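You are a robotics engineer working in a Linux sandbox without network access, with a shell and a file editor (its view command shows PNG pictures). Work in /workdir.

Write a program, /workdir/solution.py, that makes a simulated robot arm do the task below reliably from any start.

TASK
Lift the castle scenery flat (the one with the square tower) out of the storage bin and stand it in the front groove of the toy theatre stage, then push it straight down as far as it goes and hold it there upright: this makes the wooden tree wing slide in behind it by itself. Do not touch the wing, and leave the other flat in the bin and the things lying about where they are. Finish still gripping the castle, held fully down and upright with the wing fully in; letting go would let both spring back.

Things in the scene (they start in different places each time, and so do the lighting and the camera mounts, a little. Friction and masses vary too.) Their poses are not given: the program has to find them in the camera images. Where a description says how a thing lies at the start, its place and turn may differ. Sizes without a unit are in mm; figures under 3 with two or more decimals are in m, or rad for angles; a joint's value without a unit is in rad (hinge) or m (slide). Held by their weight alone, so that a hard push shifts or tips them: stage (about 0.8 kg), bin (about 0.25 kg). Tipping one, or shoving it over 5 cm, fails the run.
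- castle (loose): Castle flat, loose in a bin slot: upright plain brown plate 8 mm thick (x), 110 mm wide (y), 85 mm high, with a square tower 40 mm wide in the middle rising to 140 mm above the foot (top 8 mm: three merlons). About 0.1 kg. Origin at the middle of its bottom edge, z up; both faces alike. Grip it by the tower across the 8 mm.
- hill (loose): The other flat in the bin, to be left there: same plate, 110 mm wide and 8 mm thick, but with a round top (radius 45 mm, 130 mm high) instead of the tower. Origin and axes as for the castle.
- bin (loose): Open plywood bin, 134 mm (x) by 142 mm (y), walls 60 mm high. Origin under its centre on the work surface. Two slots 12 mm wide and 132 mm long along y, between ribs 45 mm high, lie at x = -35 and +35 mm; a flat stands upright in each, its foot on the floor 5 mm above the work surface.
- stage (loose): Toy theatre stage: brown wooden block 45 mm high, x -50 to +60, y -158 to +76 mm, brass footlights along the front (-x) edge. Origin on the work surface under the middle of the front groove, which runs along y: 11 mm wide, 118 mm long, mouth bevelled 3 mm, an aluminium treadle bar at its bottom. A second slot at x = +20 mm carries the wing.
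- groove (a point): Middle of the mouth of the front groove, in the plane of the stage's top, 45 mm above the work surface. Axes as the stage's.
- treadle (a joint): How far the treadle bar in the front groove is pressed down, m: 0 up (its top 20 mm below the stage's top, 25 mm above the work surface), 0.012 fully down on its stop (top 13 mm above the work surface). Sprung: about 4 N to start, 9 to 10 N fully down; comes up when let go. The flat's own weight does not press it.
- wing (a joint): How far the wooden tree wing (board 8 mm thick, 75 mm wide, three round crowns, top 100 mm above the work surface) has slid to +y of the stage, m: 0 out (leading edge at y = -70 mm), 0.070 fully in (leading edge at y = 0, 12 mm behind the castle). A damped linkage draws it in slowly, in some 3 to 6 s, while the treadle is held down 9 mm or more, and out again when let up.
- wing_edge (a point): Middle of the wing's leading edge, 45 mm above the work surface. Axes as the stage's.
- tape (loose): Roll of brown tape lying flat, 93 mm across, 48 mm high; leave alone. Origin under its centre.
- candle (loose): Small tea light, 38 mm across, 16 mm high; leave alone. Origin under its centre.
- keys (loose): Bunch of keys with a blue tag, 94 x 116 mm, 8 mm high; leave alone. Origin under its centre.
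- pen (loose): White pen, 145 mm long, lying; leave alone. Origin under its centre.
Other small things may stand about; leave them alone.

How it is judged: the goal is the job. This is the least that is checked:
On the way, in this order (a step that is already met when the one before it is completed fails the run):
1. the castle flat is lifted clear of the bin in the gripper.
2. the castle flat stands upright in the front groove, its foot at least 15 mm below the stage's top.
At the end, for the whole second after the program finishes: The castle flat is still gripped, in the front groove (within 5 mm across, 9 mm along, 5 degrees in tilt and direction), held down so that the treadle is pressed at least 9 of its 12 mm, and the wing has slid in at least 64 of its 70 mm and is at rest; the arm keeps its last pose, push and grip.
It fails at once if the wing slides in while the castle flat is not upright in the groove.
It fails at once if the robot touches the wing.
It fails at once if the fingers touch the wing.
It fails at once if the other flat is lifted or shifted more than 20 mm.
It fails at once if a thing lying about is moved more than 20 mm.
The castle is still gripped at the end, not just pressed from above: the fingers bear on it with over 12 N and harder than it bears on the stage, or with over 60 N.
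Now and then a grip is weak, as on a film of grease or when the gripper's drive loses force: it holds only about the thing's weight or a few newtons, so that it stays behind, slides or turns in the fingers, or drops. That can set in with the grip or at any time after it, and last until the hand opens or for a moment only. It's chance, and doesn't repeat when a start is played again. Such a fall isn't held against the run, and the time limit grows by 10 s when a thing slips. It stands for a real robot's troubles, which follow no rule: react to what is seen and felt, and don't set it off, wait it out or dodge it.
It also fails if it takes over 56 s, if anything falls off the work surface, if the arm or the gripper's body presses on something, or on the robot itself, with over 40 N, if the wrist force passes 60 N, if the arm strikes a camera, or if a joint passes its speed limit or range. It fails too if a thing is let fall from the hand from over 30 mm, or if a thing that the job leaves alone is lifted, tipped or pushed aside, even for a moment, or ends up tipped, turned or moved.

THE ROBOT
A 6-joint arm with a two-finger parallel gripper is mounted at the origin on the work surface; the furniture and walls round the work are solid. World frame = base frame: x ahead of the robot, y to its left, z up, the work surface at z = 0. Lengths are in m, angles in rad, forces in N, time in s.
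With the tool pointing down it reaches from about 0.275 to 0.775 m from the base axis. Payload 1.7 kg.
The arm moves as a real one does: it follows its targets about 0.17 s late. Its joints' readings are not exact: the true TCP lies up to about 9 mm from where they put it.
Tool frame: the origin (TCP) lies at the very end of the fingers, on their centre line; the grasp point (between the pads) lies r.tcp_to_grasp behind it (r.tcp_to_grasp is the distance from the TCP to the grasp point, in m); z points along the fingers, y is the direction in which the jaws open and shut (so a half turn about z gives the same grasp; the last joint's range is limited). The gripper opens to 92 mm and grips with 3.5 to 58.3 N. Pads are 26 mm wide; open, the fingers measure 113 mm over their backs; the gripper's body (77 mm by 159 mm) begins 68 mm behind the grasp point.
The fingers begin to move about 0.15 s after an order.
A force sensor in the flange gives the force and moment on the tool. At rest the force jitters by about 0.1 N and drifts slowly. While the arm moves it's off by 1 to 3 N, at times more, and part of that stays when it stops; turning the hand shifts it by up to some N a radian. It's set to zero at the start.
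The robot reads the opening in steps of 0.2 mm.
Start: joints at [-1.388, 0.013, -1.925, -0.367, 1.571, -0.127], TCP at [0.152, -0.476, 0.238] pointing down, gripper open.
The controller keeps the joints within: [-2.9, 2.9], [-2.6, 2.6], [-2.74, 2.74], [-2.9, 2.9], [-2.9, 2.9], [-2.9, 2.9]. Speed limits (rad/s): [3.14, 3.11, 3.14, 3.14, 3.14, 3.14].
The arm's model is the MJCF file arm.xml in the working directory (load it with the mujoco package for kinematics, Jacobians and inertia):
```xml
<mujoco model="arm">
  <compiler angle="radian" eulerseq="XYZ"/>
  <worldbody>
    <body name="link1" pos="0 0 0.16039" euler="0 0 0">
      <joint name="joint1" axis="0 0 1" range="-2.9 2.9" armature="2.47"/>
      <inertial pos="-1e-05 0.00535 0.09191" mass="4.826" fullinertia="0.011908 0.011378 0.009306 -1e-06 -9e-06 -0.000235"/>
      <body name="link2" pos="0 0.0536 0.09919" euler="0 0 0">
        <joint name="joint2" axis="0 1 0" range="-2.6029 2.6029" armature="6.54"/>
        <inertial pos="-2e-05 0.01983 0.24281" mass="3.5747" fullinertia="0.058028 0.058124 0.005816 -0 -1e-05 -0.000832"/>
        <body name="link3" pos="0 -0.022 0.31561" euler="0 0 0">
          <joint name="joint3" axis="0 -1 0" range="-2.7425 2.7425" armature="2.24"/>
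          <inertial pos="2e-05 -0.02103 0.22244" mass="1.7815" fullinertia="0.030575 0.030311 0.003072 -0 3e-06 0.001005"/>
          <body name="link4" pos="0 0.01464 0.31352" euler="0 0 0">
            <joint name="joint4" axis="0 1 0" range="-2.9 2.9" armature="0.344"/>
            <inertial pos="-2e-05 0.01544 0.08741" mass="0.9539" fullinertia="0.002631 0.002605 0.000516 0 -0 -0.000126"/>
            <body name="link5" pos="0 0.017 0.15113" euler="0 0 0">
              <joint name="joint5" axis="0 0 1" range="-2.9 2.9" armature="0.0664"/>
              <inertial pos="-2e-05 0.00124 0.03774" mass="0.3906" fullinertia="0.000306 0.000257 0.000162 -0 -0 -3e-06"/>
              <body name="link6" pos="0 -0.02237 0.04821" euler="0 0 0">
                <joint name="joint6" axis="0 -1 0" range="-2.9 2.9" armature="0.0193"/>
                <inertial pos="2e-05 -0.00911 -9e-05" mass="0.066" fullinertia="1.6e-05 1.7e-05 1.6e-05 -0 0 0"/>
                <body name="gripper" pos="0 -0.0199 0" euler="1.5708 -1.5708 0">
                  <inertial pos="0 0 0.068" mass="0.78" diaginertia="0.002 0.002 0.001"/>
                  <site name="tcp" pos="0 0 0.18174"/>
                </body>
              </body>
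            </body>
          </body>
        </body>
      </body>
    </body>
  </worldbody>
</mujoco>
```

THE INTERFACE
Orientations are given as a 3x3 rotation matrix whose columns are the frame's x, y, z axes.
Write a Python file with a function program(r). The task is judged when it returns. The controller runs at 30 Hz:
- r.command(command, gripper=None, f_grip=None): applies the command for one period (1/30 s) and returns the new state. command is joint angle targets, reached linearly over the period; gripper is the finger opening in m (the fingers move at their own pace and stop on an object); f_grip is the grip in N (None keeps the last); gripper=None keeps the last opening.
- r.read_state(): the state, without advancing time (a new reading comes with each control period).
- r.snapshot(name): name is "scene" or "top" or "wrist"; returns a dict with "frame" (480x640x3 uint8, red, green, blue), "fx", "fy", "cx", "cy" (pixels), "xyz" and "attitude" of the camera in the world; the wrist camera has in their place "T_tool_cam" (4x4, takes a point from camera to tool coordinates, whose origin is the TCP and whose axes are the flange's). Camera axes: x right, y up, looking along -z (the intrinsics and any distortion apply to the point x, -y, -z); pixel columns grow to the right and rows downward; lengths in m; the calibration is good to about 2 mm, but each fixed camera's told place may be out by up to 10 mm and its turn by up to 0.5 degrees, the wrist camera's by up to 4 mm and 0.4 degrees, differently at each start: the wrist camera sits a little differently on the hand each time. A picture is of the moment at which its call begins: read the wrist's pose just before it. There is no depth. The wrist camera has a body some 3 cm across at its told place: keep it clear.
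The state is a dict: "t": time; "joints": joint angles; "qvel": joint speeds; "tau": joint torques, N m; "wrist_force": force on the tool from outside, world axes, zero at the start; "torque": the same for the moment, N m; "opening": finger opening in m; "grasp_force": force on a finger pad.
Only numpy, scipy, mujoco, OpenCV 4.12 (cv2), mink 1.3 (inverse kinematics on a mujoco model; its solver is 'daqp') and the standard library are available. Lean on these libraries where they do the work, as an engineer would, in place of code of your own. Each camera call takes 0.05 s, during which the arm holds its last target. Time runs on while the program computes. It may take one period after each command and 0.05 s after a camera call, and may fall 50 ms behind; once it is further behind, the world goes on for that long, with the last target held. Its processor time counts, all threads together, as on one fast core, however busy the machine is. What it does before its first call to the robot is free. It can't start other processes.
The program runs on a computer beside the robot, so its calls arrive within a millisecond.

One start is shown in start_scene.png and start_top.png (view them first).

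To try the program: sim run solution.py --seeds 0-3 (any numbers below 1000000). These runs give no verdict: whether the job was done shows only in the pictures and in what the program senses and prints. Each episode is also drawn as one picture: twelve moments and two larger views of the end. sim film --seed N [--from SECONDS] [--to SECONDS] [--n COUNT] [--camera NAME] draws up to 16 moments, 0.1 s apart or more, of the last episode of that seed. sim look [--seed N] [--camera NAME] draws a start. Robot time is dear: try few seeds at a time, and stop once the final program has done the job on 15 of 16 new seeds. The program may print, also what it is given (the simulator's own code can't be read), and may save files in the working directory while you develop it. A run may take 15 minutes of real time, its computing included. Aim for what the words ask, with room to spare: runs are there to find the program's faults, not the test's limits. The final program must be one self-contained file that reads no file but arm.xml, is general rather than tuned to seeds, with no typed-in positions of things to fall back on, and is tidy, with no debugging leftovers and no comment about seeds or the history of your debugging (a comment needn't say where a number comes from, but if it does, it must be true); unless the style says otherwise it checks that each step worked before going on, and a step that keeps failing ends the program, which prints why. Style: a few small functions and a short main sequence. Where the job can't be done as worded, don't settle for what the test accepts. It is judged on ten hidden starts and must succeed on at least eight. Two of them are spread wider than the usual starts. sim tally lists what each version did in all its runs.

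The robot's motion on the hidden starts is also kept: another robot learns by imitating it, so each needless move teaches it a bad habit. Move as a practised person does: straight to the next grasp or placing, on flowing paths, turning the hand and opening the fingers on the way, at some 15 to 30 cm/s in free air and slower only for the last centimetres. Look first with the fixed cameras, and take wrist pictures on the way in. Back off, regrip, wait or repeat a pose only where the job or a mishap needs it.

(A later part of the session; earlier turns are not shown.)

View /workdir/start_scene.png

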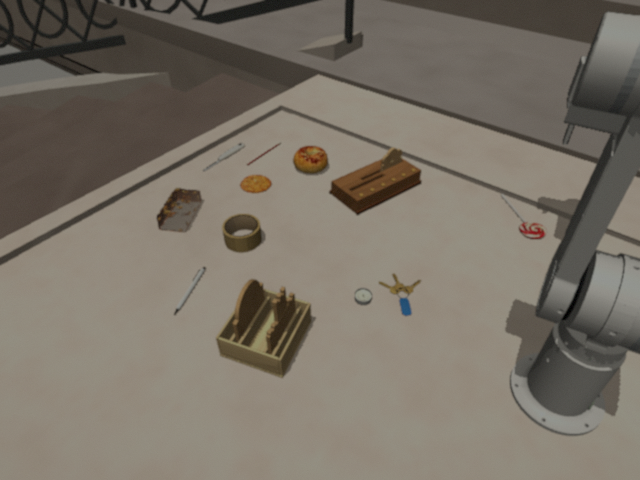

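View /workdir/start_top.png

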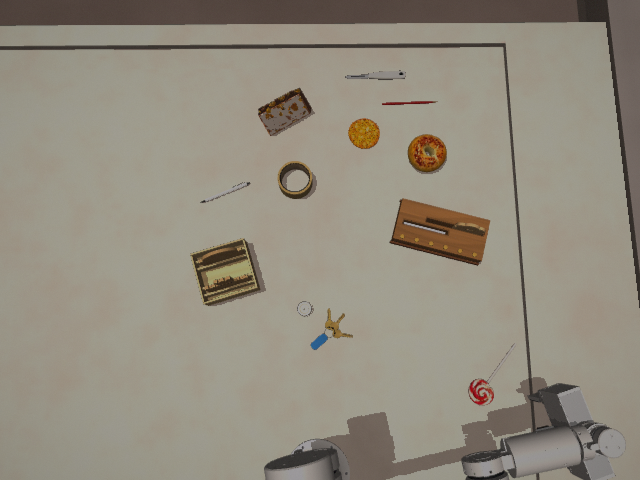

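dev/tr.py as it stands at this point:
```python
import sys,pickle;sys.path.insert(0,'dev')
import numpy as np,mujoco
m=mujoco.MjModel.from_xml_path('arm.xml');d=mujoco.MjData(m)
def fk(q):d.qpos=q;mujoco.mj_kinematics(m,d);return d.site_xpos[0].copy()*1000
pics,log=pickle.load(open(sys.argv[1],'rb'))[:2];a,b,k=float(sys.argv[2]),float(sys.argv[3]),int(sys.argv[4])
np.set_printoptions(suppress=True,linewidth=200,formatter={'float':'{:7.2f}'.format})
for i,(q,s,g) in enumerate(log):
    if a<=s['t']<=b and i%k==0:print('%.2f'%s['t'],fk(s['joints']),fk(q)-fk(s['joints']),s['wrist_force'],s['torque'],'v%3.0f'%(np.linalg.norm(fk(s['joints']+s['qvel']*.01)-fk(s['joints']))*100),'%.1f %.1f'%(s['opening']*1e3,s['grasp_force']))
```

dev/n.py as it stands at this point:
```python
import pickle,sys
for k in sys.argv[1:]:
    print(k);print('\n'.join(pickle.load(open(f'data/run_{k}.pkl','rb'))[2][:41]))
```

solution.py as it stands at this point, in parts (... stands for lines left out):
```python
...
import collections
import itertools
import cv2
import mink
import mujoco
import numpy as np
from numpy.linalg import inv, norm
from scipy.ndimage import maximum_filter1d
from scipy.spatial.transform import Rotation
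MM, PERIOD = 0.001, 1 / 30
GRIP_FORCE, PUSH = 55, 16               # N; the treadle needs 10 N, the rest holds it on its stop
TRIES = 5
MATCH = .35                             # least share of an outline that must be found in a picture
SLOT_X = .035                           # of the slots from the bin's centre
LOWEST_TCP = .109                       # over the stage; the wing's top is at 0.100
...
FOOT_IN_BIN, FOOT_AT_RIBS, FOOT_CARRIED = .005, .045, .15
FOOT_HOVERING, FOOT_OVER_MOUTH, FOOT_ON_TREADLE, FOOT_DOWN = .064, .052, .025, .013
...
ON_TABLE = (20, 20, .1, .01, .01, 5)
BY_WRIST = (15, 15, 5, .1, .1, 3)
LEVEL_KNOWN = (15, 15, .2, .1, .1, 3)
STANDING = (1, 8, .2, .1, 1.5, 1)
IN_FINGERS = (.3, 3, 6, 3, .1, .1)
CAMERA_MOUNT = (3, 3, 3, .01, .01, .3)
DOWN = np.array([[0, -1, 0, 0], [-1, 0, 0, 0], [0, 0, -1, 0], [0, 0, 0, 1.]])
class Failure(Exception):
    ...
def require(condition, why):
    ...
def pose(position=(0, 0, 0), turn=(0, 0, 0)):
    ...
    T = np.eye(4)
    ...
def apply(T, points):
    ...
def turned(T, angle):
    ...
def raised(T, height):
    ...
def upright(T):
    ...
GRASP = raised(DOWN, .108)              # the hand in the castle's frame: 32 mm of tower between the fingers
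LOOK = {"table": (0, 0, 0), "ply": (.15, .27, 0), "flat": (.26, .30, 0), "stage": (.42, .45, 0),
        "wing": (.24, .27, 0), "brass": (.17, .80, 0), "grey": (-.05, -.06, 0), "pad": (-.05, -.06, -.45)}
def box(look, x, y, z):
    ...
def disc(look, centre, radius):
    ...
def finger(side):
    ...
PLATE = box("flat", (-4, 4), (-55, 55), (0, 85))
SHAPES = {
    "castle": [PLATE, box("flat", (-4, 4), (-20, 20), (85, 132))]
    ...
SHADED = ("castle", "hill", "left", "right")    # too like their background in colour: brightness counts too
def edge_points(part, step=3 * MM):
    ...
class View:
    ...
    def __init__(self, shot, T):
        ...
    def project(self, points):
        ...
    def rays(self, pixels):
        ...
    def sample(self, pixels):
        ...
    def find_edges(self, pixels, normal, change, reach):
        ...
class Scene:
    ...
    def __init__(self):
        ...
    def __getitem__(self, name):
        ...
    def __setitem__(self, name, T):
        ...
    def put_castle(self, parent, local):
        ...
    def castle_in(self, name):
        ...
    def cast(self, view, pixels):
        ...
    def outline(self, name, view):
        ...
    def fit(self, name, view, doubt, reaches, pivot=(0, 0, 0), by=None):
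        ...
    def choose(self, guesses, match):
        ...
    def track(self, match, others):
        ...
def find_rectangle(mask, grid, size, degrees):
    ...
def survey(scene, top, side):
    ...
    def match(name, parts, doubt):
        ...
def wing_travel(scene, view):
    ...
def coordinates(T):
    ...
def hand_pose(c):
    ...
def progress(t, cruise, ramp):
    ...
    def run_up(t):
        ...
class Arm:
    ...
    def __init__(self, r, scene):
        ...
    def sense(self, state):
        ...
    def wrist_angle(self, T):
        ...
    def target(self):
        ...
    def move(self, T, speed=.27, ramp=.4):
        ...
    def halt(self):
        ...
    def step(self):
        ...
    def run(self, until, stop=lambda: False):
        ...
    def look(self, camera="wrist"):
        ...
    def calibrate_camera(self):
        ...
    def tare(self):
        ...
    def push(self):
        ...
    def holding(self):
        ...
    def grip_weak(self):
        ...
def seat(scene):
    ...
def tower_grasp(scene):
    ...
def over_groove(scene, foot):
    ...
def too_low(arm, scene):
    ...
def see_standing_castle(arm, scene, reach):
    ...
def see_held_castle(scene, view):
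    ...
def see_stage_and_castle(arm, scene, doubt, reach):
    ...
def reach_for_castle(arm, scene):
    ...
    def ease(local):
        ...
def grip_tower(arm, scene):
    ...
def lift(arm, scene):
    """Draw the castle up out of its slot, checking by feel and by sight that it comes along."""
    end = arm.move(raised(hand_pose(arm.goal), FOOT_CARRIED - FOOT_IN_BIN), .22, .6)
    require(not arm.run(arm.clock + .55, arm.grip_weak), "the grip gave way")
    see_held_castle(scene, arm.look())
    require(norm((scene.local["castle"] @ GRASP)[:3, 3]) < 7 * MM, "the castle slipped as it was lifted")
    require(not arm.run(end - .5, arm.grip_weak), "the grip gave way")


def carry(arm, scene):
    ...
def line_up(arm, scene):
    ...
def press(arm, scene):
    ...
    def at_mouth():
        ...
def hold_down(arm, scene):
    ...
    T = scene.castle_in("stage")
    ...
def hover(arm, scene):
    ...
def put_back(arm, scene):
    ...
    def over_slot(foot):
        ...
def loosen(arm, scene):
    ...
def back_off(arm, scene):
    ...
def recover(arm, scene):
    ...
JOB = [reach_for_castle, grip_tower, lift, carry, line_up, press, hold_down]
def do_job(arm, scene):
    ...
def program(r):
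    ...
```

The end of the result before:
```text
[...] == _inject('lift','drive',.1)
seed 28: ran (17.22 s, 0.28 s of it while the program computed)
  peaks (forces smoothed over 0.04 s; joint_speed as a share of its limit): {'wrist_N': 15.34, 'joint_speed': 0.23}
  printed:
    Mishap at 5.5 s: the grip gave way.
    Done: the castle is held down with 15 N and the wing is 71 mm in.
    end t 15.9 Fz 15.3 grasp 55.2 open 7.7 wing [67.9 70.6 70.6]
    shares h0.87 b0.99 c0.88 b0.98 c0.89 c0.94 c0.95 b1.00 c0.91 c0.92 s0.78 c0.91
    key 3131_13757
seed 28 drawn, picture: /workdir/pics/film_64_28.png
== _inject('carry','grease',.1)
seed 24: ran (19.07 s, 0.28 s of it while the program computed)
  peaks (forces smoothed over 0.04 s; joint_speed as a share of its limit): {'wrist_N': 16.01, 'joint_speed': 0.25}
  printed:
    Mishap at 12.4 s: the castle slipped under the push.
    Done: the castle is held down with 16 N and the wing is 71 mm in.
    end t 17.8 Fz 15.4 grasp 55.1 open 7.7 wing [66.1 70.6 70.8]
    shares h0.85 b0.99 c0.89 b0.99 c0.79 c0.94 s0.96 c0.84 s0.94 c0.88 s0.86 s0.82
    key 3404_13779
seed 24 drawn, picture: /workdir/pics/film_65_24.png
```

```bash
cd /workdir; sed -i 's/FOOT_CARRIED - FOOT_IN_BIN), .22, .6)/FOOT_CARRIED - FOOT_IN_BIN), .22, .9)/; s/arm.run(arm.clock + .55, arm.grip_weak)/arm.run(arm.clock + .7, arm.grip_weak)/; s/arm.run(end - .5, arm.grip_weak)/arm.run(end - .62, arm.grip_weak)/' solution.py
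cat solution.py dev/wrap.py > dev/run.py; sim run dev/run.py --seeds 130 | tee /tmp/o; k=$(awk '/key/{print $2}' /tmp/o); python dev/tr.py data/run_$k.pkl 3.2 10.5 3 | cut -c1-100,125-
```

```text
seed 130: ran (15.95 s, 0.3 s of it while the program computed)
  peaks (forces smoothed over 0.04 s; joint_speed as a share of its limit): {'wrist_N': 16.53, 'joint_speed': 0.21}
  printed:
    Done: the castle is held down with 16 N and the wing is 71 mm in.
    end t 14.6 Fz 16.5 grasp 55.2 open 7.7 wing [69.9 71.  71. ]
    shares h0.88 b0.97 c0.94 b0.95 c0.92 c0.80 s0.94 c0.81 s0.96 c0.93 s0.94 s0.81
    key 3358_13928
seed 130 drawn, picture: /workdir/pics/film_66_130.png
1 run
3.23 [ 556.26  -19.99  207.17] [   4.46   44.49   -1.65] [   0.05    0.95    0.51] [  -0.02   -0.04 
3.33 [ 558.90    7.61  205.94] [   2.24   44.84   -1.64] [   0.43   -0.00   -0.06] [  -0.01   -0.02 
3.42 [ 560.17   35.44  204.70] [   0.00   45.07   -1.64] [   0.29   -0.41    0.37] [  -0.02   -0.05 
3.52 [ 560.05   63.41  203.47] [  -2.26   45.19   -1.64] [   0.20   -0.32   -0.64] [  -0.00   -0.02 
3.62 [ 558.53   91.46  202.25] [  -4.54   45.20   -1.65] [   0.87    0.92    1.06] [  -0.01   -0.04 
3.73 [ 555.60  119.49  201.02] [  -6.82   45.10   -1.65] [  -0.55    0.12    2.25] [  -0.01   -0.08 
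3.83 [ 551.26  147.47  199.79] [  -9.09   44.88   -1.66] [   0.43    0.48    0.80] [   0.02   -0.01 
3.92 [ 545.52  175.31  198.58] [ -11.38   44.54   -1.68] [   1.60    0.69    1.36] [   0.01   -0.02 
4.03 [ 538.34  202.94  197.33] [ -13.64   44.09   -1.66] [   0.21    0.20    1.75] [  -0.02   -0.05 
4.12 [ 529.78  230.27  196.10] [ -15.53   42.70   -1.62] [   1.50    0.40    1.39] [  -0.00   -0.03 
4.22 [ 520.03  256.73  194.88] [ -14.61   35.74   -1.31] [   0.89    0.58    0.41] [   0.04   -0.00 
4.38 [ 506.95  287.06  193.34] [  -7.08   16.74   -1.02] [   0.89    0.24   -0.37] [   0.06    0.03 
4.47 [ 502.48  297.46  192.76] [  -2.86    6.94   -5.78] [  -0.30    1.11   -0.25] [   0.04    0.02 
4.58 [ 501.62  302.69  191.17] [  -1.68    1.24  -13.74] [   0.47    1.66    1.13] [   0.01   -0.02 
4.72 [ 501.29  303.58  179.76] [  -0.74   -0.52  -19.18] [   1.07   -0.30    1.32] [   0.01   -0.01 
4.83 [ 501.17  303.53  168.94] [   0.02   -1.43  -23.22] [   0.21    0.70    1.81] [  -0.00   -0.03 
4.92 [ 500.98  303.44  154.54] [   0.77   -2.16  -21.18] [   0.97    0.49    0.86] [  -0.02   -0.03 
5.03 [ 500.54  303.25  140.56] [   1.58   -2.52  -16.84] [  -0.57    0.21    1.59] [  -0.02   -0.07 
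5.12 [ 500.36  303.17  129.16] [   1.94   -2.70  -10.57] [   0.66    0.47    0.70] [  -0.01   -0.01 
5.22 [ 500.55  302.52  121.46] [   1.78   -2.11   -4.09] [   0.57    0.57    0.35] [  -0.01   -0.01 
5.33 [ 501.25  301.66  118.29] [   1.09   -1.25   -0.93] [   0.94    0.85    0.67] [  -0.03   -0.02 
5.42 [ 502.05  301.21  118.12] [   0.29   -0.80   -0.75] [   1.18    0.40    0.97] [  -0.02   -0.02 
5.53 [ 502.45  300.94  118.27] [  -0.11   -0.54   -0.90] [   0.90   -0.40    1.20] [   0.01   -0.02 
5.62 [ 502.56  300.80  118.28] [  -0.22   -0.39   -0.90] [   0.43    0.61    1.54] [   0.14    0.05 
5.72 [ 502.63  300.83  118.27] [  -0.29   -0.43   -0.31] [  -0.05    1.20    3.81] [   0.16    0.16 
5.83 [ 502.63  300.85  118.26] [  -0.29   -0.44    2.11] [  -0.13    0.77    4.17] [   0.17    0.16 
5.92 [ 502.46  300.78  118.23] [  -0.12   -0.37    7.33] [   0.15    1.75    8.95] [   0.34    0.00 
6.03 [ 500.66  299.65  118.52] [   1.68    0.75   15.63] [   1.40    0.94   -1.27] [   0.16   -0.31 
6.12 [ 500.07  299.12  124.54] [   2.27    1.29   21.82] [   0.57   -0.16   -1.17] [   0.02   -0.03 
6.22 [ 501.19  299.65  137.03] [   1.15    0.76   25.06] [  -0.11    0.82   -0.00] [  -0.00   -0.04 
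6.33 [ 501.69  299.88  151.59] [   0.65    0.53   29.15] [  -0.18   -0.38   -0.26] [   0.01   -0.04 
6.47 [ 502.32  300.14  175.30] [   0.02    0.27   34.72] [   0.71   -0.09   -0.06] [   0.02   -0.06 
6.58 [ 501.34  299.72  192.54] [   1.03    0.63   34.57] [   0.17   -0.26   -0.68] [  -0.02   -0.00 
6.67 [ 502.49  300.20  214.50] [   1.28   -3.05   26.36] [   0.21    1.49    0.43] [   0.01   -0.02 
6.78 [ 503.63  298.62  231.81] [   5.05  -13.12   19.21] [   0.42    1.57    0.42] [   0.05   -0.00 
6.88 [ 506.63  291.13  243.90] [  10.20  -26.71   13.77] [   1.29    1.69   -0.33] [   0.06    0.04 
6.97 [ 512.86  275.30  252.41] [  12.92  -37.46    8.84] [   0.08    0.52   -0.20] [   0.07    0.01 
7.08 [ 521.31  252.50  258.30] [  12.19  -41.95    4.26] [  -0.06    1.05   -0.84] [   0.02    0.01 
7.17 [ 530.58  226.62  263.02] [   9.23  -43.54   -0.26] [   0.40    0.90   -0.24] [  -0.02   -0.07 
7.28 [ 537.56  199.43  264.10] [   7.17  -43.93   -1.24] [  -0.67    0.46    0.28] [  -0.00   -0.04 
7.38 [ 542.85  171.80  263.86] [   5.40  -43.92   -0.90] [   0.23    0.56   -1.13] [  -0.01   -0.03 
7.47 [ 546.77  144.09  263.59] [   3.60  -43.81   -0.54] [  -0.16    1.31    0.09] [  -0.04   -0.08 
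7.58 [ 549.33  116.42  263.37] [   1.79  -43.64   -0.23] [  -0.55    1.43   -0.81] [  -0.02   -0.06 
7.67 [ 550.86   88.85  263.45] [  -0.36  -43.39   -0.22] [  -0.06   -0.29   -0.26] [  -0.00   -0.03 
7.78 [ 551.04   61.43  263.56] [  -2.50  -43.06   -0.24] [  -0.97   -0.12   -2.13] [  -0.00   -0.02 
7.88 [ 549.87   34.18  263.67] [  -4.62  -42.60   -0.25] [   0.86   -0.00   -0.52] [  -0.02    0.00 
7.97 [ 547.35    7.23  263.78] [  -6.68  -42.08   -0.27] [  -0.87   -0.18    0.56] [  -0.03   -0.06 
8.07 [ 543.52  -19.44  263.87] [  -8.71  -41.41   -0.27] [  -0.20   -0.74    0.76] [  -0.00   -0.06 
8.18 [ 538.40  -45.69  263.98] [ -10.69  -40.66   -0.28] [   0.10   -0.36   -0.47] [  -0.01   -0.01 
8.28 [ 532.03  -71.49  264.06] [ -12.62  -39.82   -0.27] [   0.70    1.15   -0.49] [  -0.04   -0.04 
8.38 [ 524.42  -96.78  264.16] [ -14.49  -38.90   -0.28] [   0.19   -0.36    0.10] [  -0.03   -0.06 
8.47 [ 515.63 -121.50  264.27] [ -16.30  -37.87   -0.29] [  -1.80    0.28   -0.93] [  -0.03   -0.06 
8.57 [ 505.72 -145.61  264.41] [ -18.09  -36.75   -0.34] [   0.55   -0.67   -0.23] [  -0.02   -0.04 
8.68 [ 494.71 -169.08  264.58] [ -19.82  -35.51   -0.42] [   0.48    0.61   -0.17] [  -0.02   -0.02 
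8.82 [ 477.44 -200.87  264.91] [ -20.09  -30.81   -1.55] [  -1.48   -0.19    0.49] [  -0.06   -0.01 
8.93 [ 465.93 -219.47  264.46] [ -19.14  -27.83   -7.95] [   1.04   -0.80    1.56] [  -0.04   -0.07 
9.03 [ 454.18 -237.90  261.12] [ -10.67  -15.51  -17.01] [  -0.16   -1.79    0.58] [  -0.09    0.03 
9.12 [ 447.37 -248.92  254.25] [  -3.70   -6.66  -26.50] [  -1.47   -0.78    0.65] [  -0.09    0.00 
9.22 [ 445.23 -254.05  241.85] [  -1.01   -3.26  -31.00] [  -0.63   -0.79    0.86] [  -0.05   -0.02 
9.32 [ 444.83 -256.63  225.17] [  -0.09   -2.34  -30.43] [  -1.13   -0.06   -0.50] [   0.01    0.00 
9.43 [ 444.98 -258.39  208.23] [   0.14   -1.79  -25.28] [  -0.31   -0.34   -0.21] [  -0.02   -0.03 
9.53 [ 445.04 -259.61  193.71] [   0.26   -1.15  -16.48] [  -1.06    0.38   -0.13] [  -0.03   -0.05 
9.68 [ 445.15 -260.65  181.40] [   0.19   -0.26   -6.00] [  -0.81   -0.03   -0.08] [  -0.03   -0.04 
9.78 [ 445.68 -261.18  178.75] [  -0.35    0.04   -8.08] [  -0.90   -0.26    0.57] [  -0.04   -0.06 
9.88 [ 446.10 -261.57  175.52] [  -0.78    0.22   -9.29] [  -0.68    0.15    0.77] [  -0.03   -0.06 
9.97 [ 445.66 -261.32  169.96] [  -0.33   -0.09   -5.11] [  -0.80    0.05   -0.23] [  -0.03   -0.06 
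10.07 [ 445.14 -261.04  165.82] [   0.19   -0.37   -2.53] [  -0.62   -0.10   -0.49] [  -0.01   -0.03
10.18 [ 445.36 -261.45  164.42] [  -0.04    0.03   -4.72] [  -0.87    0.11    0.19] [  -0.01   -0.04
10.28 [ 445.66 -261.73  162.33] [  -0.34    0.32   -7.11] [  -0.54   -0.50    0.61] [  -0.01   -0.03
10.38 [ 445.50 -261.63  158.11] [  -0.18    0.21   -7.40] [  -1.12    0.28    0.53] [  -0.04   -0.06
10.47 [ 445.26 -261.45  153.19] [   0.06    0.03   -6.97] [  -1.34    0.39   -0.65] [  -0.03   -0.05
```

```bash
cd /workdir; sim run solution.py --seeds 1000-1007
```

```text
seed 1000: ran (15.11 s, 0.26 s of it while the program computed)
  peaks (forces smoothed over 0.04 s; joint_speed as a share of its limit): {'wrist_N': 16.36, 'joint_speed': 0.21}
  printed:
    Done: the castle is held down with 16 N and the wing is 71 mm in.
seed 1001: ran (13.89 s, 0.24 s of it while the program computed)
  peaks (forces smoothed over 0.04 s; joint_speed as a share of its limit): {'wrist_N': 14.82, 'joint_speed': 0.29}
  printed:
    Done: the castle is held down with 16 N and the wing is 71 mm in.
seed 1002: ran (14.07 s, 0.26 s of it while the program computed)
  peaks (forces smoothed over 0.04 s; joint_speed as a share of its limit): {'wrist_N': 16.44, 'joint_speed': 0.23}
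  printed:
    Done: the castle is held down with 16 N and the wing is 71 mm in.
seed 1003: ran (15.64 s, 0.26 s of it while the program computed)
  peaks (forces smoothed over 0.04 s; joint_speed as a share of its limit): {'wrist_N': 16.78, 'joint_speed': 0.21}
  printed:
    Done: the castle is held down with 16 N and the wing is 71 mm in.
seed 1004: ran (14.72 s, 0.31 s of it while the program computed)
  peaks (forces smoothed over 0.04 s; joint_speed as a share of its limit): {'wrist_N': 14.37, 'joint_speed': 0.21}
  printed:
    Done: the castle is held down with 16 N and the wing is 71 mm in.
seed 1005: ran (14.79 s, 0.28 s of it while the program computed)
  peaks (forces smoothed over 0.04 s; joint_speed as a share of its limit): {'wrist_N': 15.36, 'joint_speed': 0.26}
  printed:
    Done: the castle is held down with 16 N and the wing is 71 mm in.
seed 1006: ran (13.49 s, 0.28 s of it while the program computed)
  peaks (forces smoothed over 0.04 s; joint_speed as a share of its limit): {'wrist_N': 15.4, 'joint_speed': 0.26}
  printed:
    Done: the castle is held down with 16 N and the wing is 71 mm in.
seed 1007: ran (14.22 s, 0.27 s of it while the program computed)
  peaks (forces smoothed over 0.04 s; joint_speed as a share of its limit): {'wrist_N': 17.49, 'joint_speed': 0.28}
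  printed:
    Done: the castle is held down with 17 N and the wing is 71 mm in.
seed 1000 drawn, picture: /workdir/pics/film_74_1000.png
seed 1001 drawn, picture: /workdir/pics/film_74_1001.png
seed 1002 drawn, picture: /workdir/pics/film_74_1002.png
seed 1003 drawn, picture: /workdir/pics/film_74_1003.png
seed 1004 drawn, picture: /workdir/pics/film_74_1004.png
seed 1005 drawn, picture: /workdir/pics/film_74_1005.png
seed 1006 drawn, picture: /workdir/pics/film_74_1006.png
seed 1007 drawn, picture: /workdir/pics/film_74_1007.png
8 run
```

```bash
cd /workdir; sim run solution.py --seeds 1008-1015 | grep -v drawn; python - <<'E'
import cv2,glob,numpy as np
ims=[cv2.imread(glob.glob(f'pics/film_*_{s}.png')[0]) for s in range(1000,1016)]
t=[np.hstack([im[675:1075,200:440],cv2.resize(np.vstack([im[:225,:300],im[450:675,900:]]),(260,400))]) for im in ims]
cv2.imwrite('pics/m.png',np.vstack([np.hstack(t[i:i+4]) for i in range(0,16,4)]))
E
```

View /workdir/pics/m.png

```text
seed 1008: ran (14.26 s, 0.28 s of it while the program computed)
  peaks (forces smoothed over 0.04 s; joint_speed as a share of its limit): {'wrist_N': 15.05, 'joint_speed': 0.47}
  printed:
    Done: the castle is held down with 16 N and the wing is 71 mm in.
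seed 1009: ran (15.57 s, 0.29 s of it while the program computed)
  peaks (forces smoothed over 0.04 s; joint_speed as a share of its limit): {'wrist_N': 16.73, 'joint_speed': 0.19}
  printed:
    Done: the castle is held down with 16 N and the wing is 71 mm in.
seed 1010: ran (15.24 s, 0.29 s of it while the program computed)
  peaks (forces smoothed over 0.04 s; joint_speed as a share of its limit): {'wrist_N': 27.78, 'joint_speed': 0.23}
  printed:
    Done: the castle is held down with 15 N and the wing is 71 mm in.
seed 1011: ran (14.22 s, 0.24 s of it while the program computed)
  peaks (forces smoothed over 0.04 s; joint_speed as a share of its limit): {'wrist_N': 16.28, 'joint_speed': 0.25}
  printed:
    Done: the castle is held down with 16 N and the wing is 71 mm in.
seed 1012: ran (16.07 s, 0.28 s of it while the program computed)
  peaks (forces smoothed over 0.04 s; joint_speed as a share of its limit): {'wrist_N': 16.71, 'joint_speed': 0.23}
  printed:
    Done: the castle is held down with 16 N and the wing is 71 mm in.
seed 1013: ran (14.07 s, 0.26 s of it while the program computed)
  peaks (forces smoothed over 0.04 s; joint_speed as a share of its limit): {'wrist_N': 16.45, 'joint_speed': 0.2}
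  printed:
    Done: the castle is held down with 16 N and the wing is 71 mm in.
seed 1014: ran (14.78 s, 0.27 s of it while the program computed)
  peaks (forces smoothed over 0.04 s; joint_speed as a share of its limit): {'wrist_N': 15.69, 'joint_speed': 0.21}
  printed:
    Done: the castle is held down with 16 N and the wing is 71 mm in.
seed 1015: ran (14.52 s, 0.27 s of it while the program computed)
  peaks (forces smoothed over 0.04 s; joint_speed as a share of its limit): {'wrist_N': 15.84, 'joint_speed': 0.2}
  printed:
    Done: the castle is held down with 16 N and the wing is 71 mm in.
8 run
```

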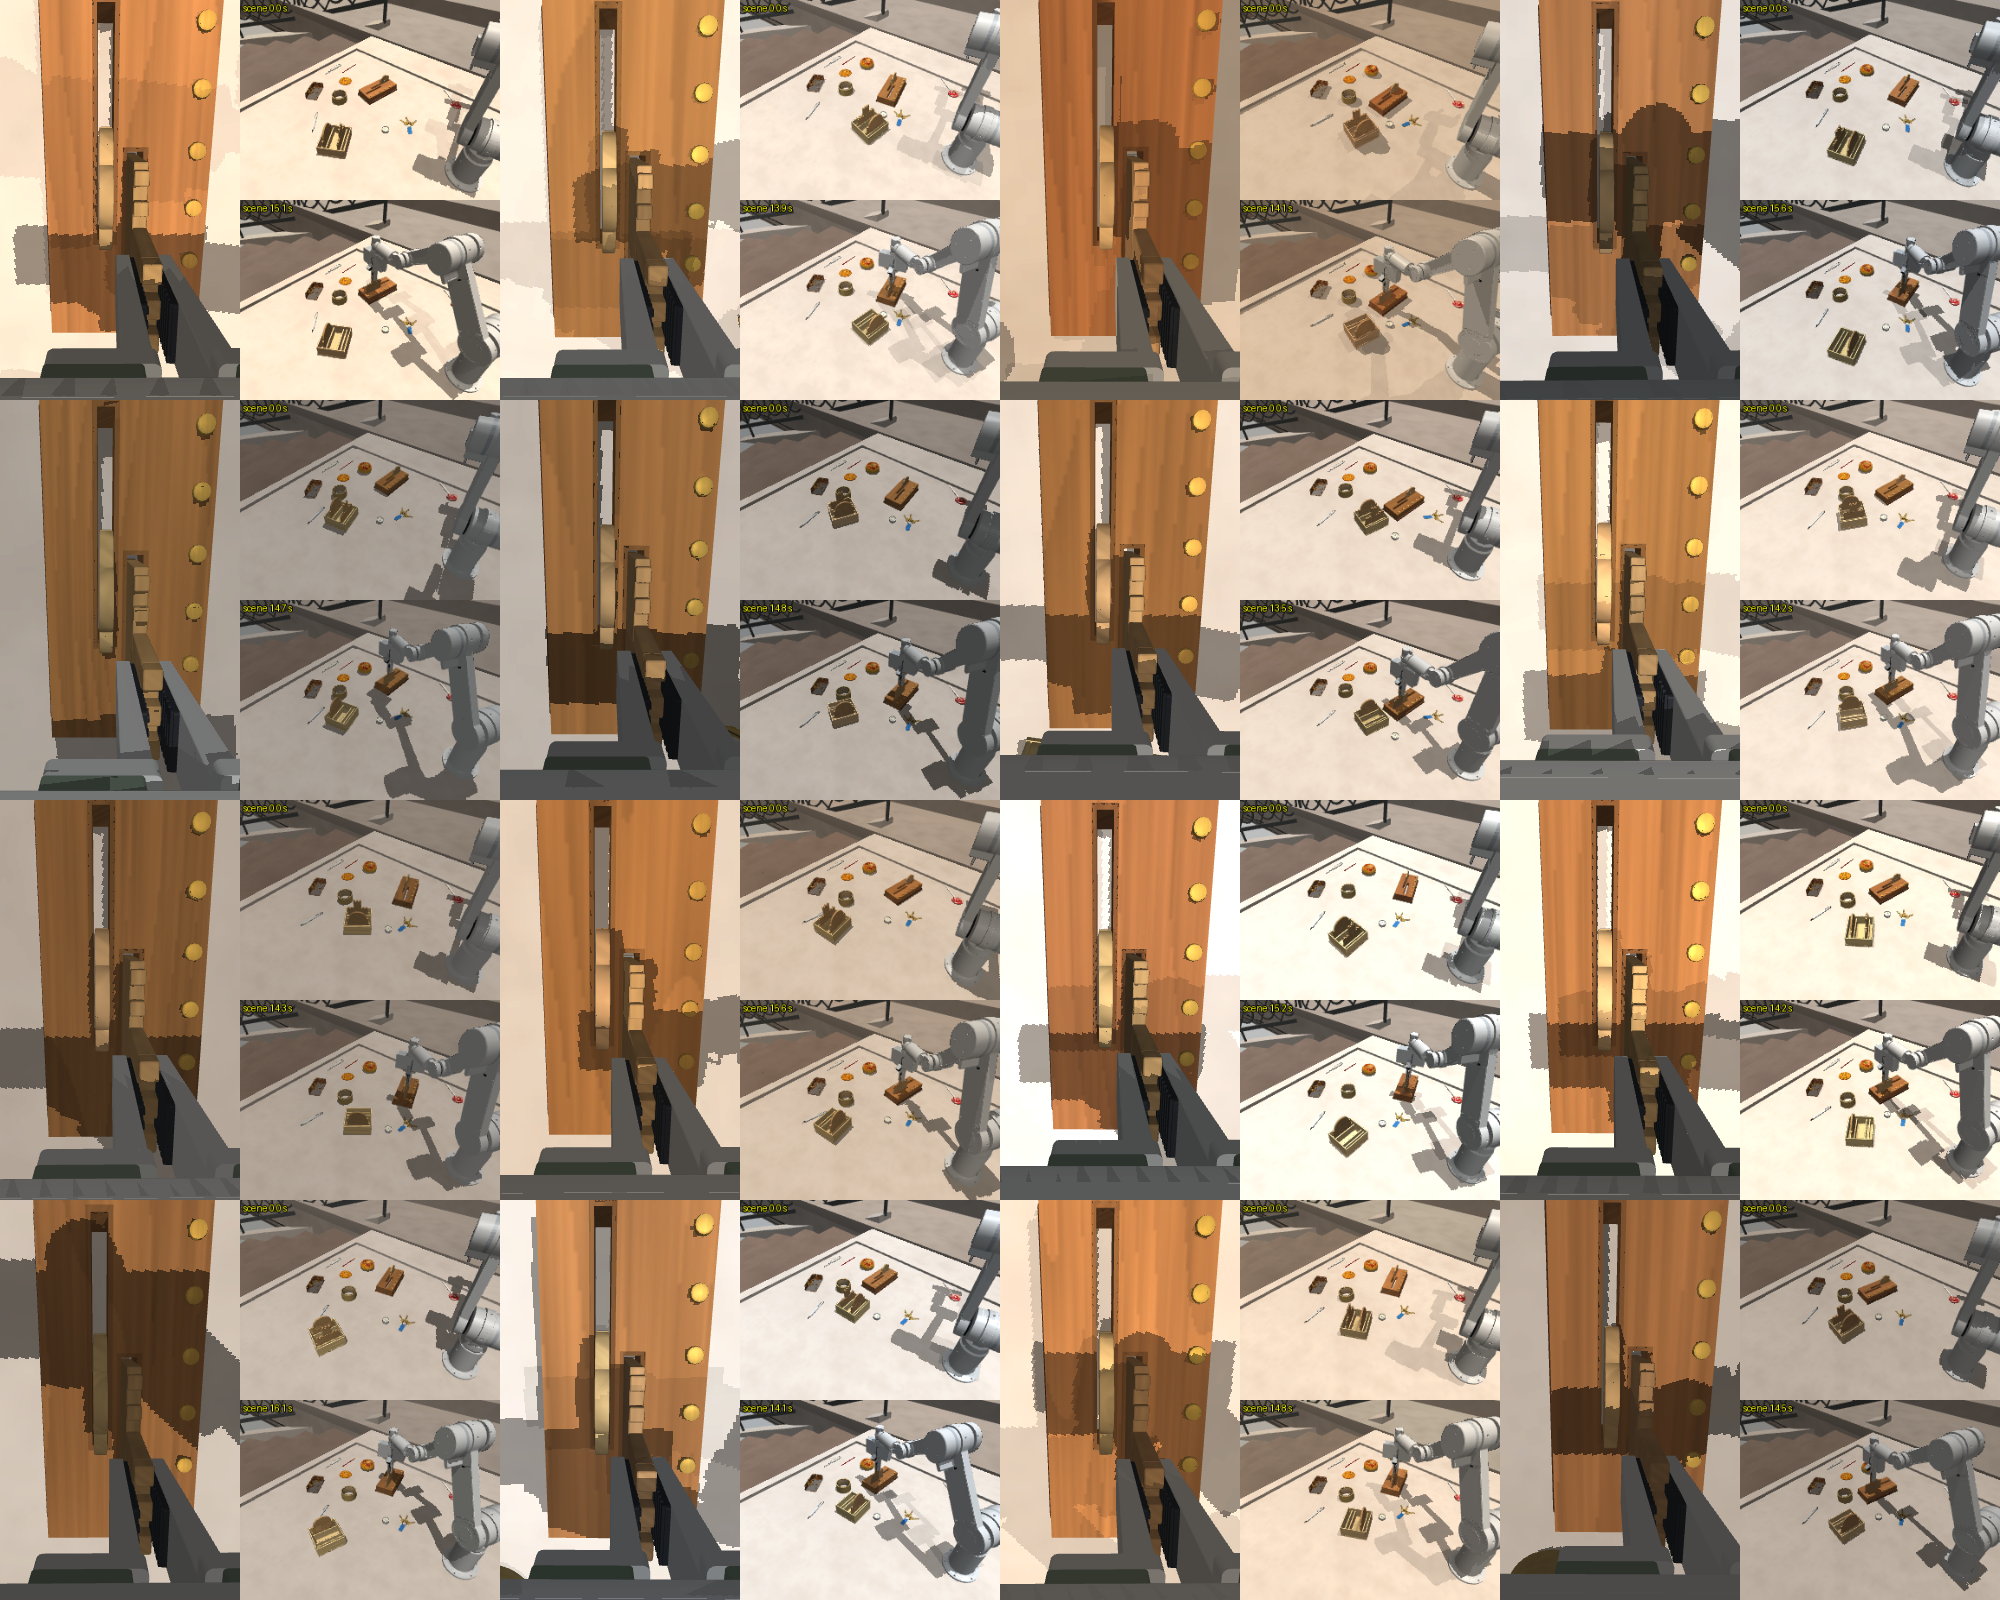

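```bash
cd /workdir; cat solution.py dev/wrap.py > dev/run.py; sim run dev/run.py --seeds 1010 | tee /tmp/o; k=$(awk '/key/{print $2}' /tmp/o); python dev/n.py $k >/dev/null; python -c "
import pickle;print('\n'.join(pickle.load(open('data/run_$k.pkl','rb'))[2][36:52]))"; python dev/tr.py data/run_$k.pkl 4.5 12.5 4 | cut -c1-90; sim tally solution.py
```

```text
seed 1010: ran (15.33 s, 0.25 s of it while the program computed)
  peaks (forces smoothed over 0.04 s; joint_speed as a share of its limit): {'wrist_N': 15.77, 'joint_speed': 0.23}
  printed:
    Done: the castle is held down with 16 N and the wing is 71 mm in.
    end t 14.0 Fz 16.2 grasp 55.1 open 7.7 wing [70.  70.7 70.7]
    shares h0.87 b0.98 c0.64 c0.28 c0.62 c0.64 c0.22 b0.98 c0.94 c0.89 s0.62 c0.89
    key 3334_13978
seed 1010 drawn, picture: /workdir/pics/film_83_1010.png
1 run
0.40 hand in None 0.87 [ 151.1 -476.3  235. ] [-145.47  105.92    0.08]
3.95 bin in None 0.98 [508.  239.2   3. ] [-0.04  0.02 -3.52]
3.95 castle in bin 0.64 [-34.6  -0.7   5. ] [-0.   -0.67  1.05]
3.95 castle in bin 0.28 [-34.9   3.5   5. ] [ 0.04 -5.44 -0.99]
3.95 castle in bin 0.62 [-34.5  -0.6   5. ] [-0.03 -0.75  1.01]
3.95 castle in bin 0.64 [-34.8  -1.2   5. ] [ 0.03 -0.55  1.15]
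3.95 castle in bin 0.22 [-37.6   2.    5.3] [-0.    5.31 -0.08]
4.30 bin in None 0.98 [508.7 233.7   3.8] [-0.06  0.01 -3.49]
4.30 castle in bin 0.94 [-34.8   2.6   4.9] [ 0.05 -0.54  0.79]
5.98 castle in hand 0.89 [ 0.5  0.  -0.2] [-0.01 -0.01 -0.04]
8.17 stage in None 0.62 [ 473.9 -269.6    3.8] [ 0.    0.04 19.59]
8.17 castle in hand 0.89 [0.5 0.1 0.2] [-0.15 -0.05 -0.05]
9.02 stage in None 0.96 [ 475.6 -264.8    4.2] [-0.07  0.07 19.14]
9.02 castle in hand 0.93 [ 0.7  0.1 -0.6] [-0.27 -0.22 -0.09]
10.97 stage in None 0.92 [ 476.1 -264.8    6.4] [-0.12  0.02 19.2 ]
11.35 stage in None 0.91 [ 476.3 -265.     6.5] [-0.17 -0.06 19.14]
4.53 [ 470.13  238.92  159.44] [   1.72   -0.56  -21.90] [  -2.27    0.05    1.43] [   0.0
4.67 [ 470.74  239.13  140.36] [   2.55   -0.89  -16.72] [  -2.73   -0.47    1.27] [   0.0
4.80 [ 471.58  239.44  125.66] [   2.27   -1.04   -8.28] [  -1.16   -0.66    0.58] [  -0.0
4.93 [ 472.20  239.66  118.07] [   1.70   -1.24   -1.29] [  -2.47   -0.66    0.65] [  -0.0
5.07 [ 473.25  239.57  117.31] [   0.65   -1.14   -0.53] [  -1.74   -0.47    1.61] [   0.0
5.20 [ 473.94  239.08  117.66] [  -0.04   -0.66   -0.88] [  -1.84   -0.96    1.30] [  -0.0
5.33 [ 474.16  238.95  117.65] [  -0.26   -0.52   -0.62] [  -2.27    0.75    3.70] [   0.2
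5.47 [ 474.21  238.90  117.65] [  -0.31   -0.47    2.14] [  -2.66    1.53    4.45] [   0.3
5.60 [ 473.54  238.66  117.65] [   0.35   -0.23    9.80] [  -0.62    1.17    2.37] [   0.3
5.73 [ 471.26  237.36  121.45] [   2.63    1.07   19.85] [  -1.80   -0.70   -2.43] [  -0.0
5.87 [ 472.55  237.81  136.51] [   1.35    0.61   25.00] [  -2.60   -0.67    0.17] [   0.0
6.05 [ 473.42  238.11  163.30] [   0.47    0.31   30.04] [  -1.03   -1.86   -0.66] [   0.0
6.18 [ 472.43  237.76  184.98] [   1.46    0.66   36.20] [  -2.63   -0.46   -1.12] [   0.0
6.32 [ 474.05  238.32  214.26] [   1.35   -2.87   26.01] [  -2.20    0.19    0.09] [   0.0
6.45 [ 475.66  235.21  235.15] [   7.50  -15.95   17.80] [  -2.17    0.59    0.50] [   0.0
6.58 [ 482.19  221.25  248.96] [  13.64  -32.04   10.61] [  -1.47    0.30    0.82] [   0.0
6.72 [ 493.52  194.77  256.87] [  14.12  -39.51    4.77] [  -2.44   -0.32    0.42] [   0.0
6.85 [ 505.15  162.14  259.85] [  11.97  -41.56    1.89] [  -0.96    1.45    0.58] [   0.0
6.98 [ 514.86  127.76  260.33] [   9.38  -42.43    1.40] [  -2.25    0.77   -0.68] [   0.0
7.12 [ 522.38   92.67  260.53] [   6.57  -43.00    1.19] [  -0.74    0.05    0.75] [   0.0
7.25 [ 527.59   57.12  260.77] [   3.65  -43.36    0.94] [  -2.34   -0.08   -0.17] [   0.0
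7.38 [ 530.40   21.29  261.03] [   0.70  -43.52    0.67] [  -1.06    0.10    0.03] [   0.0
7.52 [ 530.75  -14.65  261.22] [  -2.23  -43.49    0.47] [  -0.29    1.20    0.69] [   0.0
7.65 [ 528.68  -50.55  261.44] [  -5.17  -43.25    0.23] [  -1.59    0.35    0.53] [  -0.0
7.78 [ 524.18  -86.22  261.65] [  -8.07  -42.83    0.01] [  -1.36   -0.76    0.64] [   0.0
7.92 [ 517.27 -121.55  261.89] [ -10.95  -42.17   -0.23] [  -0.08    0.54   -0.64] [  -0.0
8.05 [ 507.99 -156.33  262.11] [ -13.78  -41.34   -0.47] [  -0.90   -1.06    0.41] [  -0.0
8.23 [ 492.32 -200.73  262.38] [ -15.50  -36.52   -1.67] [  -0.93    0.29    0.13] [  -0.0
8.37 [ 479.82 -229.74  262.35] [ -12.31  -28.63  -12.01] [  -0.89   -0.07   -0.60] [  -0.0
8.50 [ 471.08 -253.40  256.60] [  -3.33  -10.32  -25.81] [  -1.61   -0.06    0.37] [  -0.0
8.63 [ 468.79 -262.50  238.76] [   1.43   -3.40  -30.40] [  -0.04   -0.20    0.16] [  -0.0
8.77 [ 470.16 -265.86  216.65] [   2.25   -1.98  -28.31] [  -0.46    1.03   -0.56] [   0.0
8.90 [ 471.85 -267.82  196.01] [   1.74   -1.05  -18.28] [  -0.13   -0.36   -0.08] [   0.0
9.08 [ 473.24 -269.00  180.44] [   0.64    0.25   -5.19] [  -0.63    0.61   -0.38] [  -0.0
9.22 [ 474.06 -269.48  177.52] [   0.67    3.21   -8.45] [  -1.04   -0.27   -0.04] [   0.0
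9.35 [ 473.89 -269.07  171.85] [   1.51    4.77   -7.66] [  -0.92    0.10   -0.19] [  -0.0
9.48 [ 473.96 -266.29  165.19] [   1.51    2.20   -2.43] [  -0.23   -0.45   -1.18] [   0.0
9.62 [ 475.01 -265.05  163.13] [   0.46    0.96   -4.71] [  -0.46   -0.06   -0.45] [   0.0
9.75 [ 475.62 -264.73  159.81] [  -0.15    0.64   -7.38] [   0.26    0.36    0.03] [   0.0
9.88 [ 475.42 -264.26  153.50] [   0.05    0.18   -7.07] [  -1.38    0.50   -0.43] [   0.0
10.02 [ 475.38 -264.12  147.29] [   0.09    0.03   -6.86] [  -0.58    0.57    0.67] [   0.
10.15 [ 475.45 -264.12  141.43] [   0.02    0.04   -7.00] [   0.07   -0.21    0.74] [   0.
10.28 [ 476.16 -264.35  136.41] [  -0.70    0.27   -7.98] [  -1.73    1.38    4.81] [   0.
10.42 [ 476.45 -264.56  131.14] [  -0.98    0.48   -7.32] [  -3.05    3.18    7.76] [   0.
10.55 [ 476.51 -264.58  126.52] [  -1.04    0.49   -3.84] [  -2.32    3.83    9.27] [   0.
10.68 [ 477.22 -264.99  125.71] [  -1.75    0.91   -3.24] [  -3.84    3.34   14.81] [   0.
10.82 [ 477.50 -265.14  125.72] [  -2.03    1.06   -3.36] [  -3.87    3.30   15.15] [   0.
11.00 [ 477.65 -265.25  125.72] [  -2.18    1.16   -3.43] [  -3.98    3.37   15.50] [   0.
11.13 [ 477.69 -265.26  125.71] [  -2.22    1.17   -3.47] [  -3.91    3.23   15.67] [   0.
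11.27 [ 477.72 -265.29  125.72] [  -2.25    1.21   -3.50] [  -4.31    3.57   15.94] [   0.
11.45 [ 477.72 -265.32  125.71] [  -2.25    1.23   -3.52] [  -4.00    3.33   15.99] [   0.
11.58 [ 477.75 -265.31  125.71] [  -2.28    1.23   -3.53] [  -4.18    3.32   16.23] [   0.
11.77 [ 477.75 -265.32  125.71] [  -2.28    1.24   -3.53] [  -4.27    3.71   16.10] [   0.
11.90 [ 477.75 -265.31  125.71] [  -2.28    1.23   -3.52] [  -3.99    3.60   16.42] [   0.
12.03 [ 477.75 -265.32  125.72] [  -2.29    1.24   -3.53] [  -3.98    3.53   15.97] [   0.
12.22 [ 477.74 -265.32  125.71] [  -2.27    1.24   -3.53] [  -4.29    3.54   16.15] [   0.
12.35 [ 477.75 -265.33  125.72] [  -2.28    1.24   -3.54] [  -4.42    3.75   16.15] [   0.
versions 1-14: 55 runs
version 15, dev/run.py: 1 runs, on seeds 22; peak wrist force 6 N, highest fall 79 mm, largest shift of a thing to be left alone 3 mm
version 16, dev/run.py: 1 runs, on seeds 27; peak wrist force 18 N, highest fall 1 mm, largest shift of a thing to be left alone 2 mm
version 17, dev/run.py: 1 runs, on seeds 23; peak wrist force 18 N, highest fall 13 mm, largest shift of a thing to be left alone 3 mm
version 18, dev/run.py: 1 runs, on seeds 20; peak wrist force 28 N, highest fall 0 mm, largest shift of a thing to be left alone 2 mm
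version 19, dev/run.py: 1 runs, on seeds 25; peak wrist force 16 N, highest fall 0 mm, largest shift of a thing to be left alone 3 mm
version 20, dev/run.py: 1 runs, on seeds 22; peak wrist force 6 N, highest fall 80 mm, largest shift of a thing to be left alone 3 mm
version 21, dev/run.py: 1 runs, on seeds 21; peak wrist force 16 N, highest fall 0 mm, largest shift of a thing to be left alone 0 mm
version 22, dev/run.py: 1 runs, on seeds 23; peak wrist force 17 N, highest fall 0 mm, largest shift of a thing to be left alone 5 mm
version 23, dev/run.py: 1 runs, on seeds 28; peak wrist force 15 N, highest fall 0 mm, largest shift of a thing to be left alone 0 mm
version 24, dev/run.py: 1 runs, on seeds 24; peak wrist force 16 N, highest fall 0 mm, largest shift of a thing to be left alone 1 mm
version 25, dev/run.py: 2 runs, on seeds 130,1010; peak wrist force 16 N, highest fall 0 mm, largest shift of a thing to be left alone 2 mm
version 26, solution.py as it stands: 16 runs, on seeds 1000-1015; peak wrist force 28 N, highest fall 0 mm, largest shift of a thing to be left alone 4 mm
```

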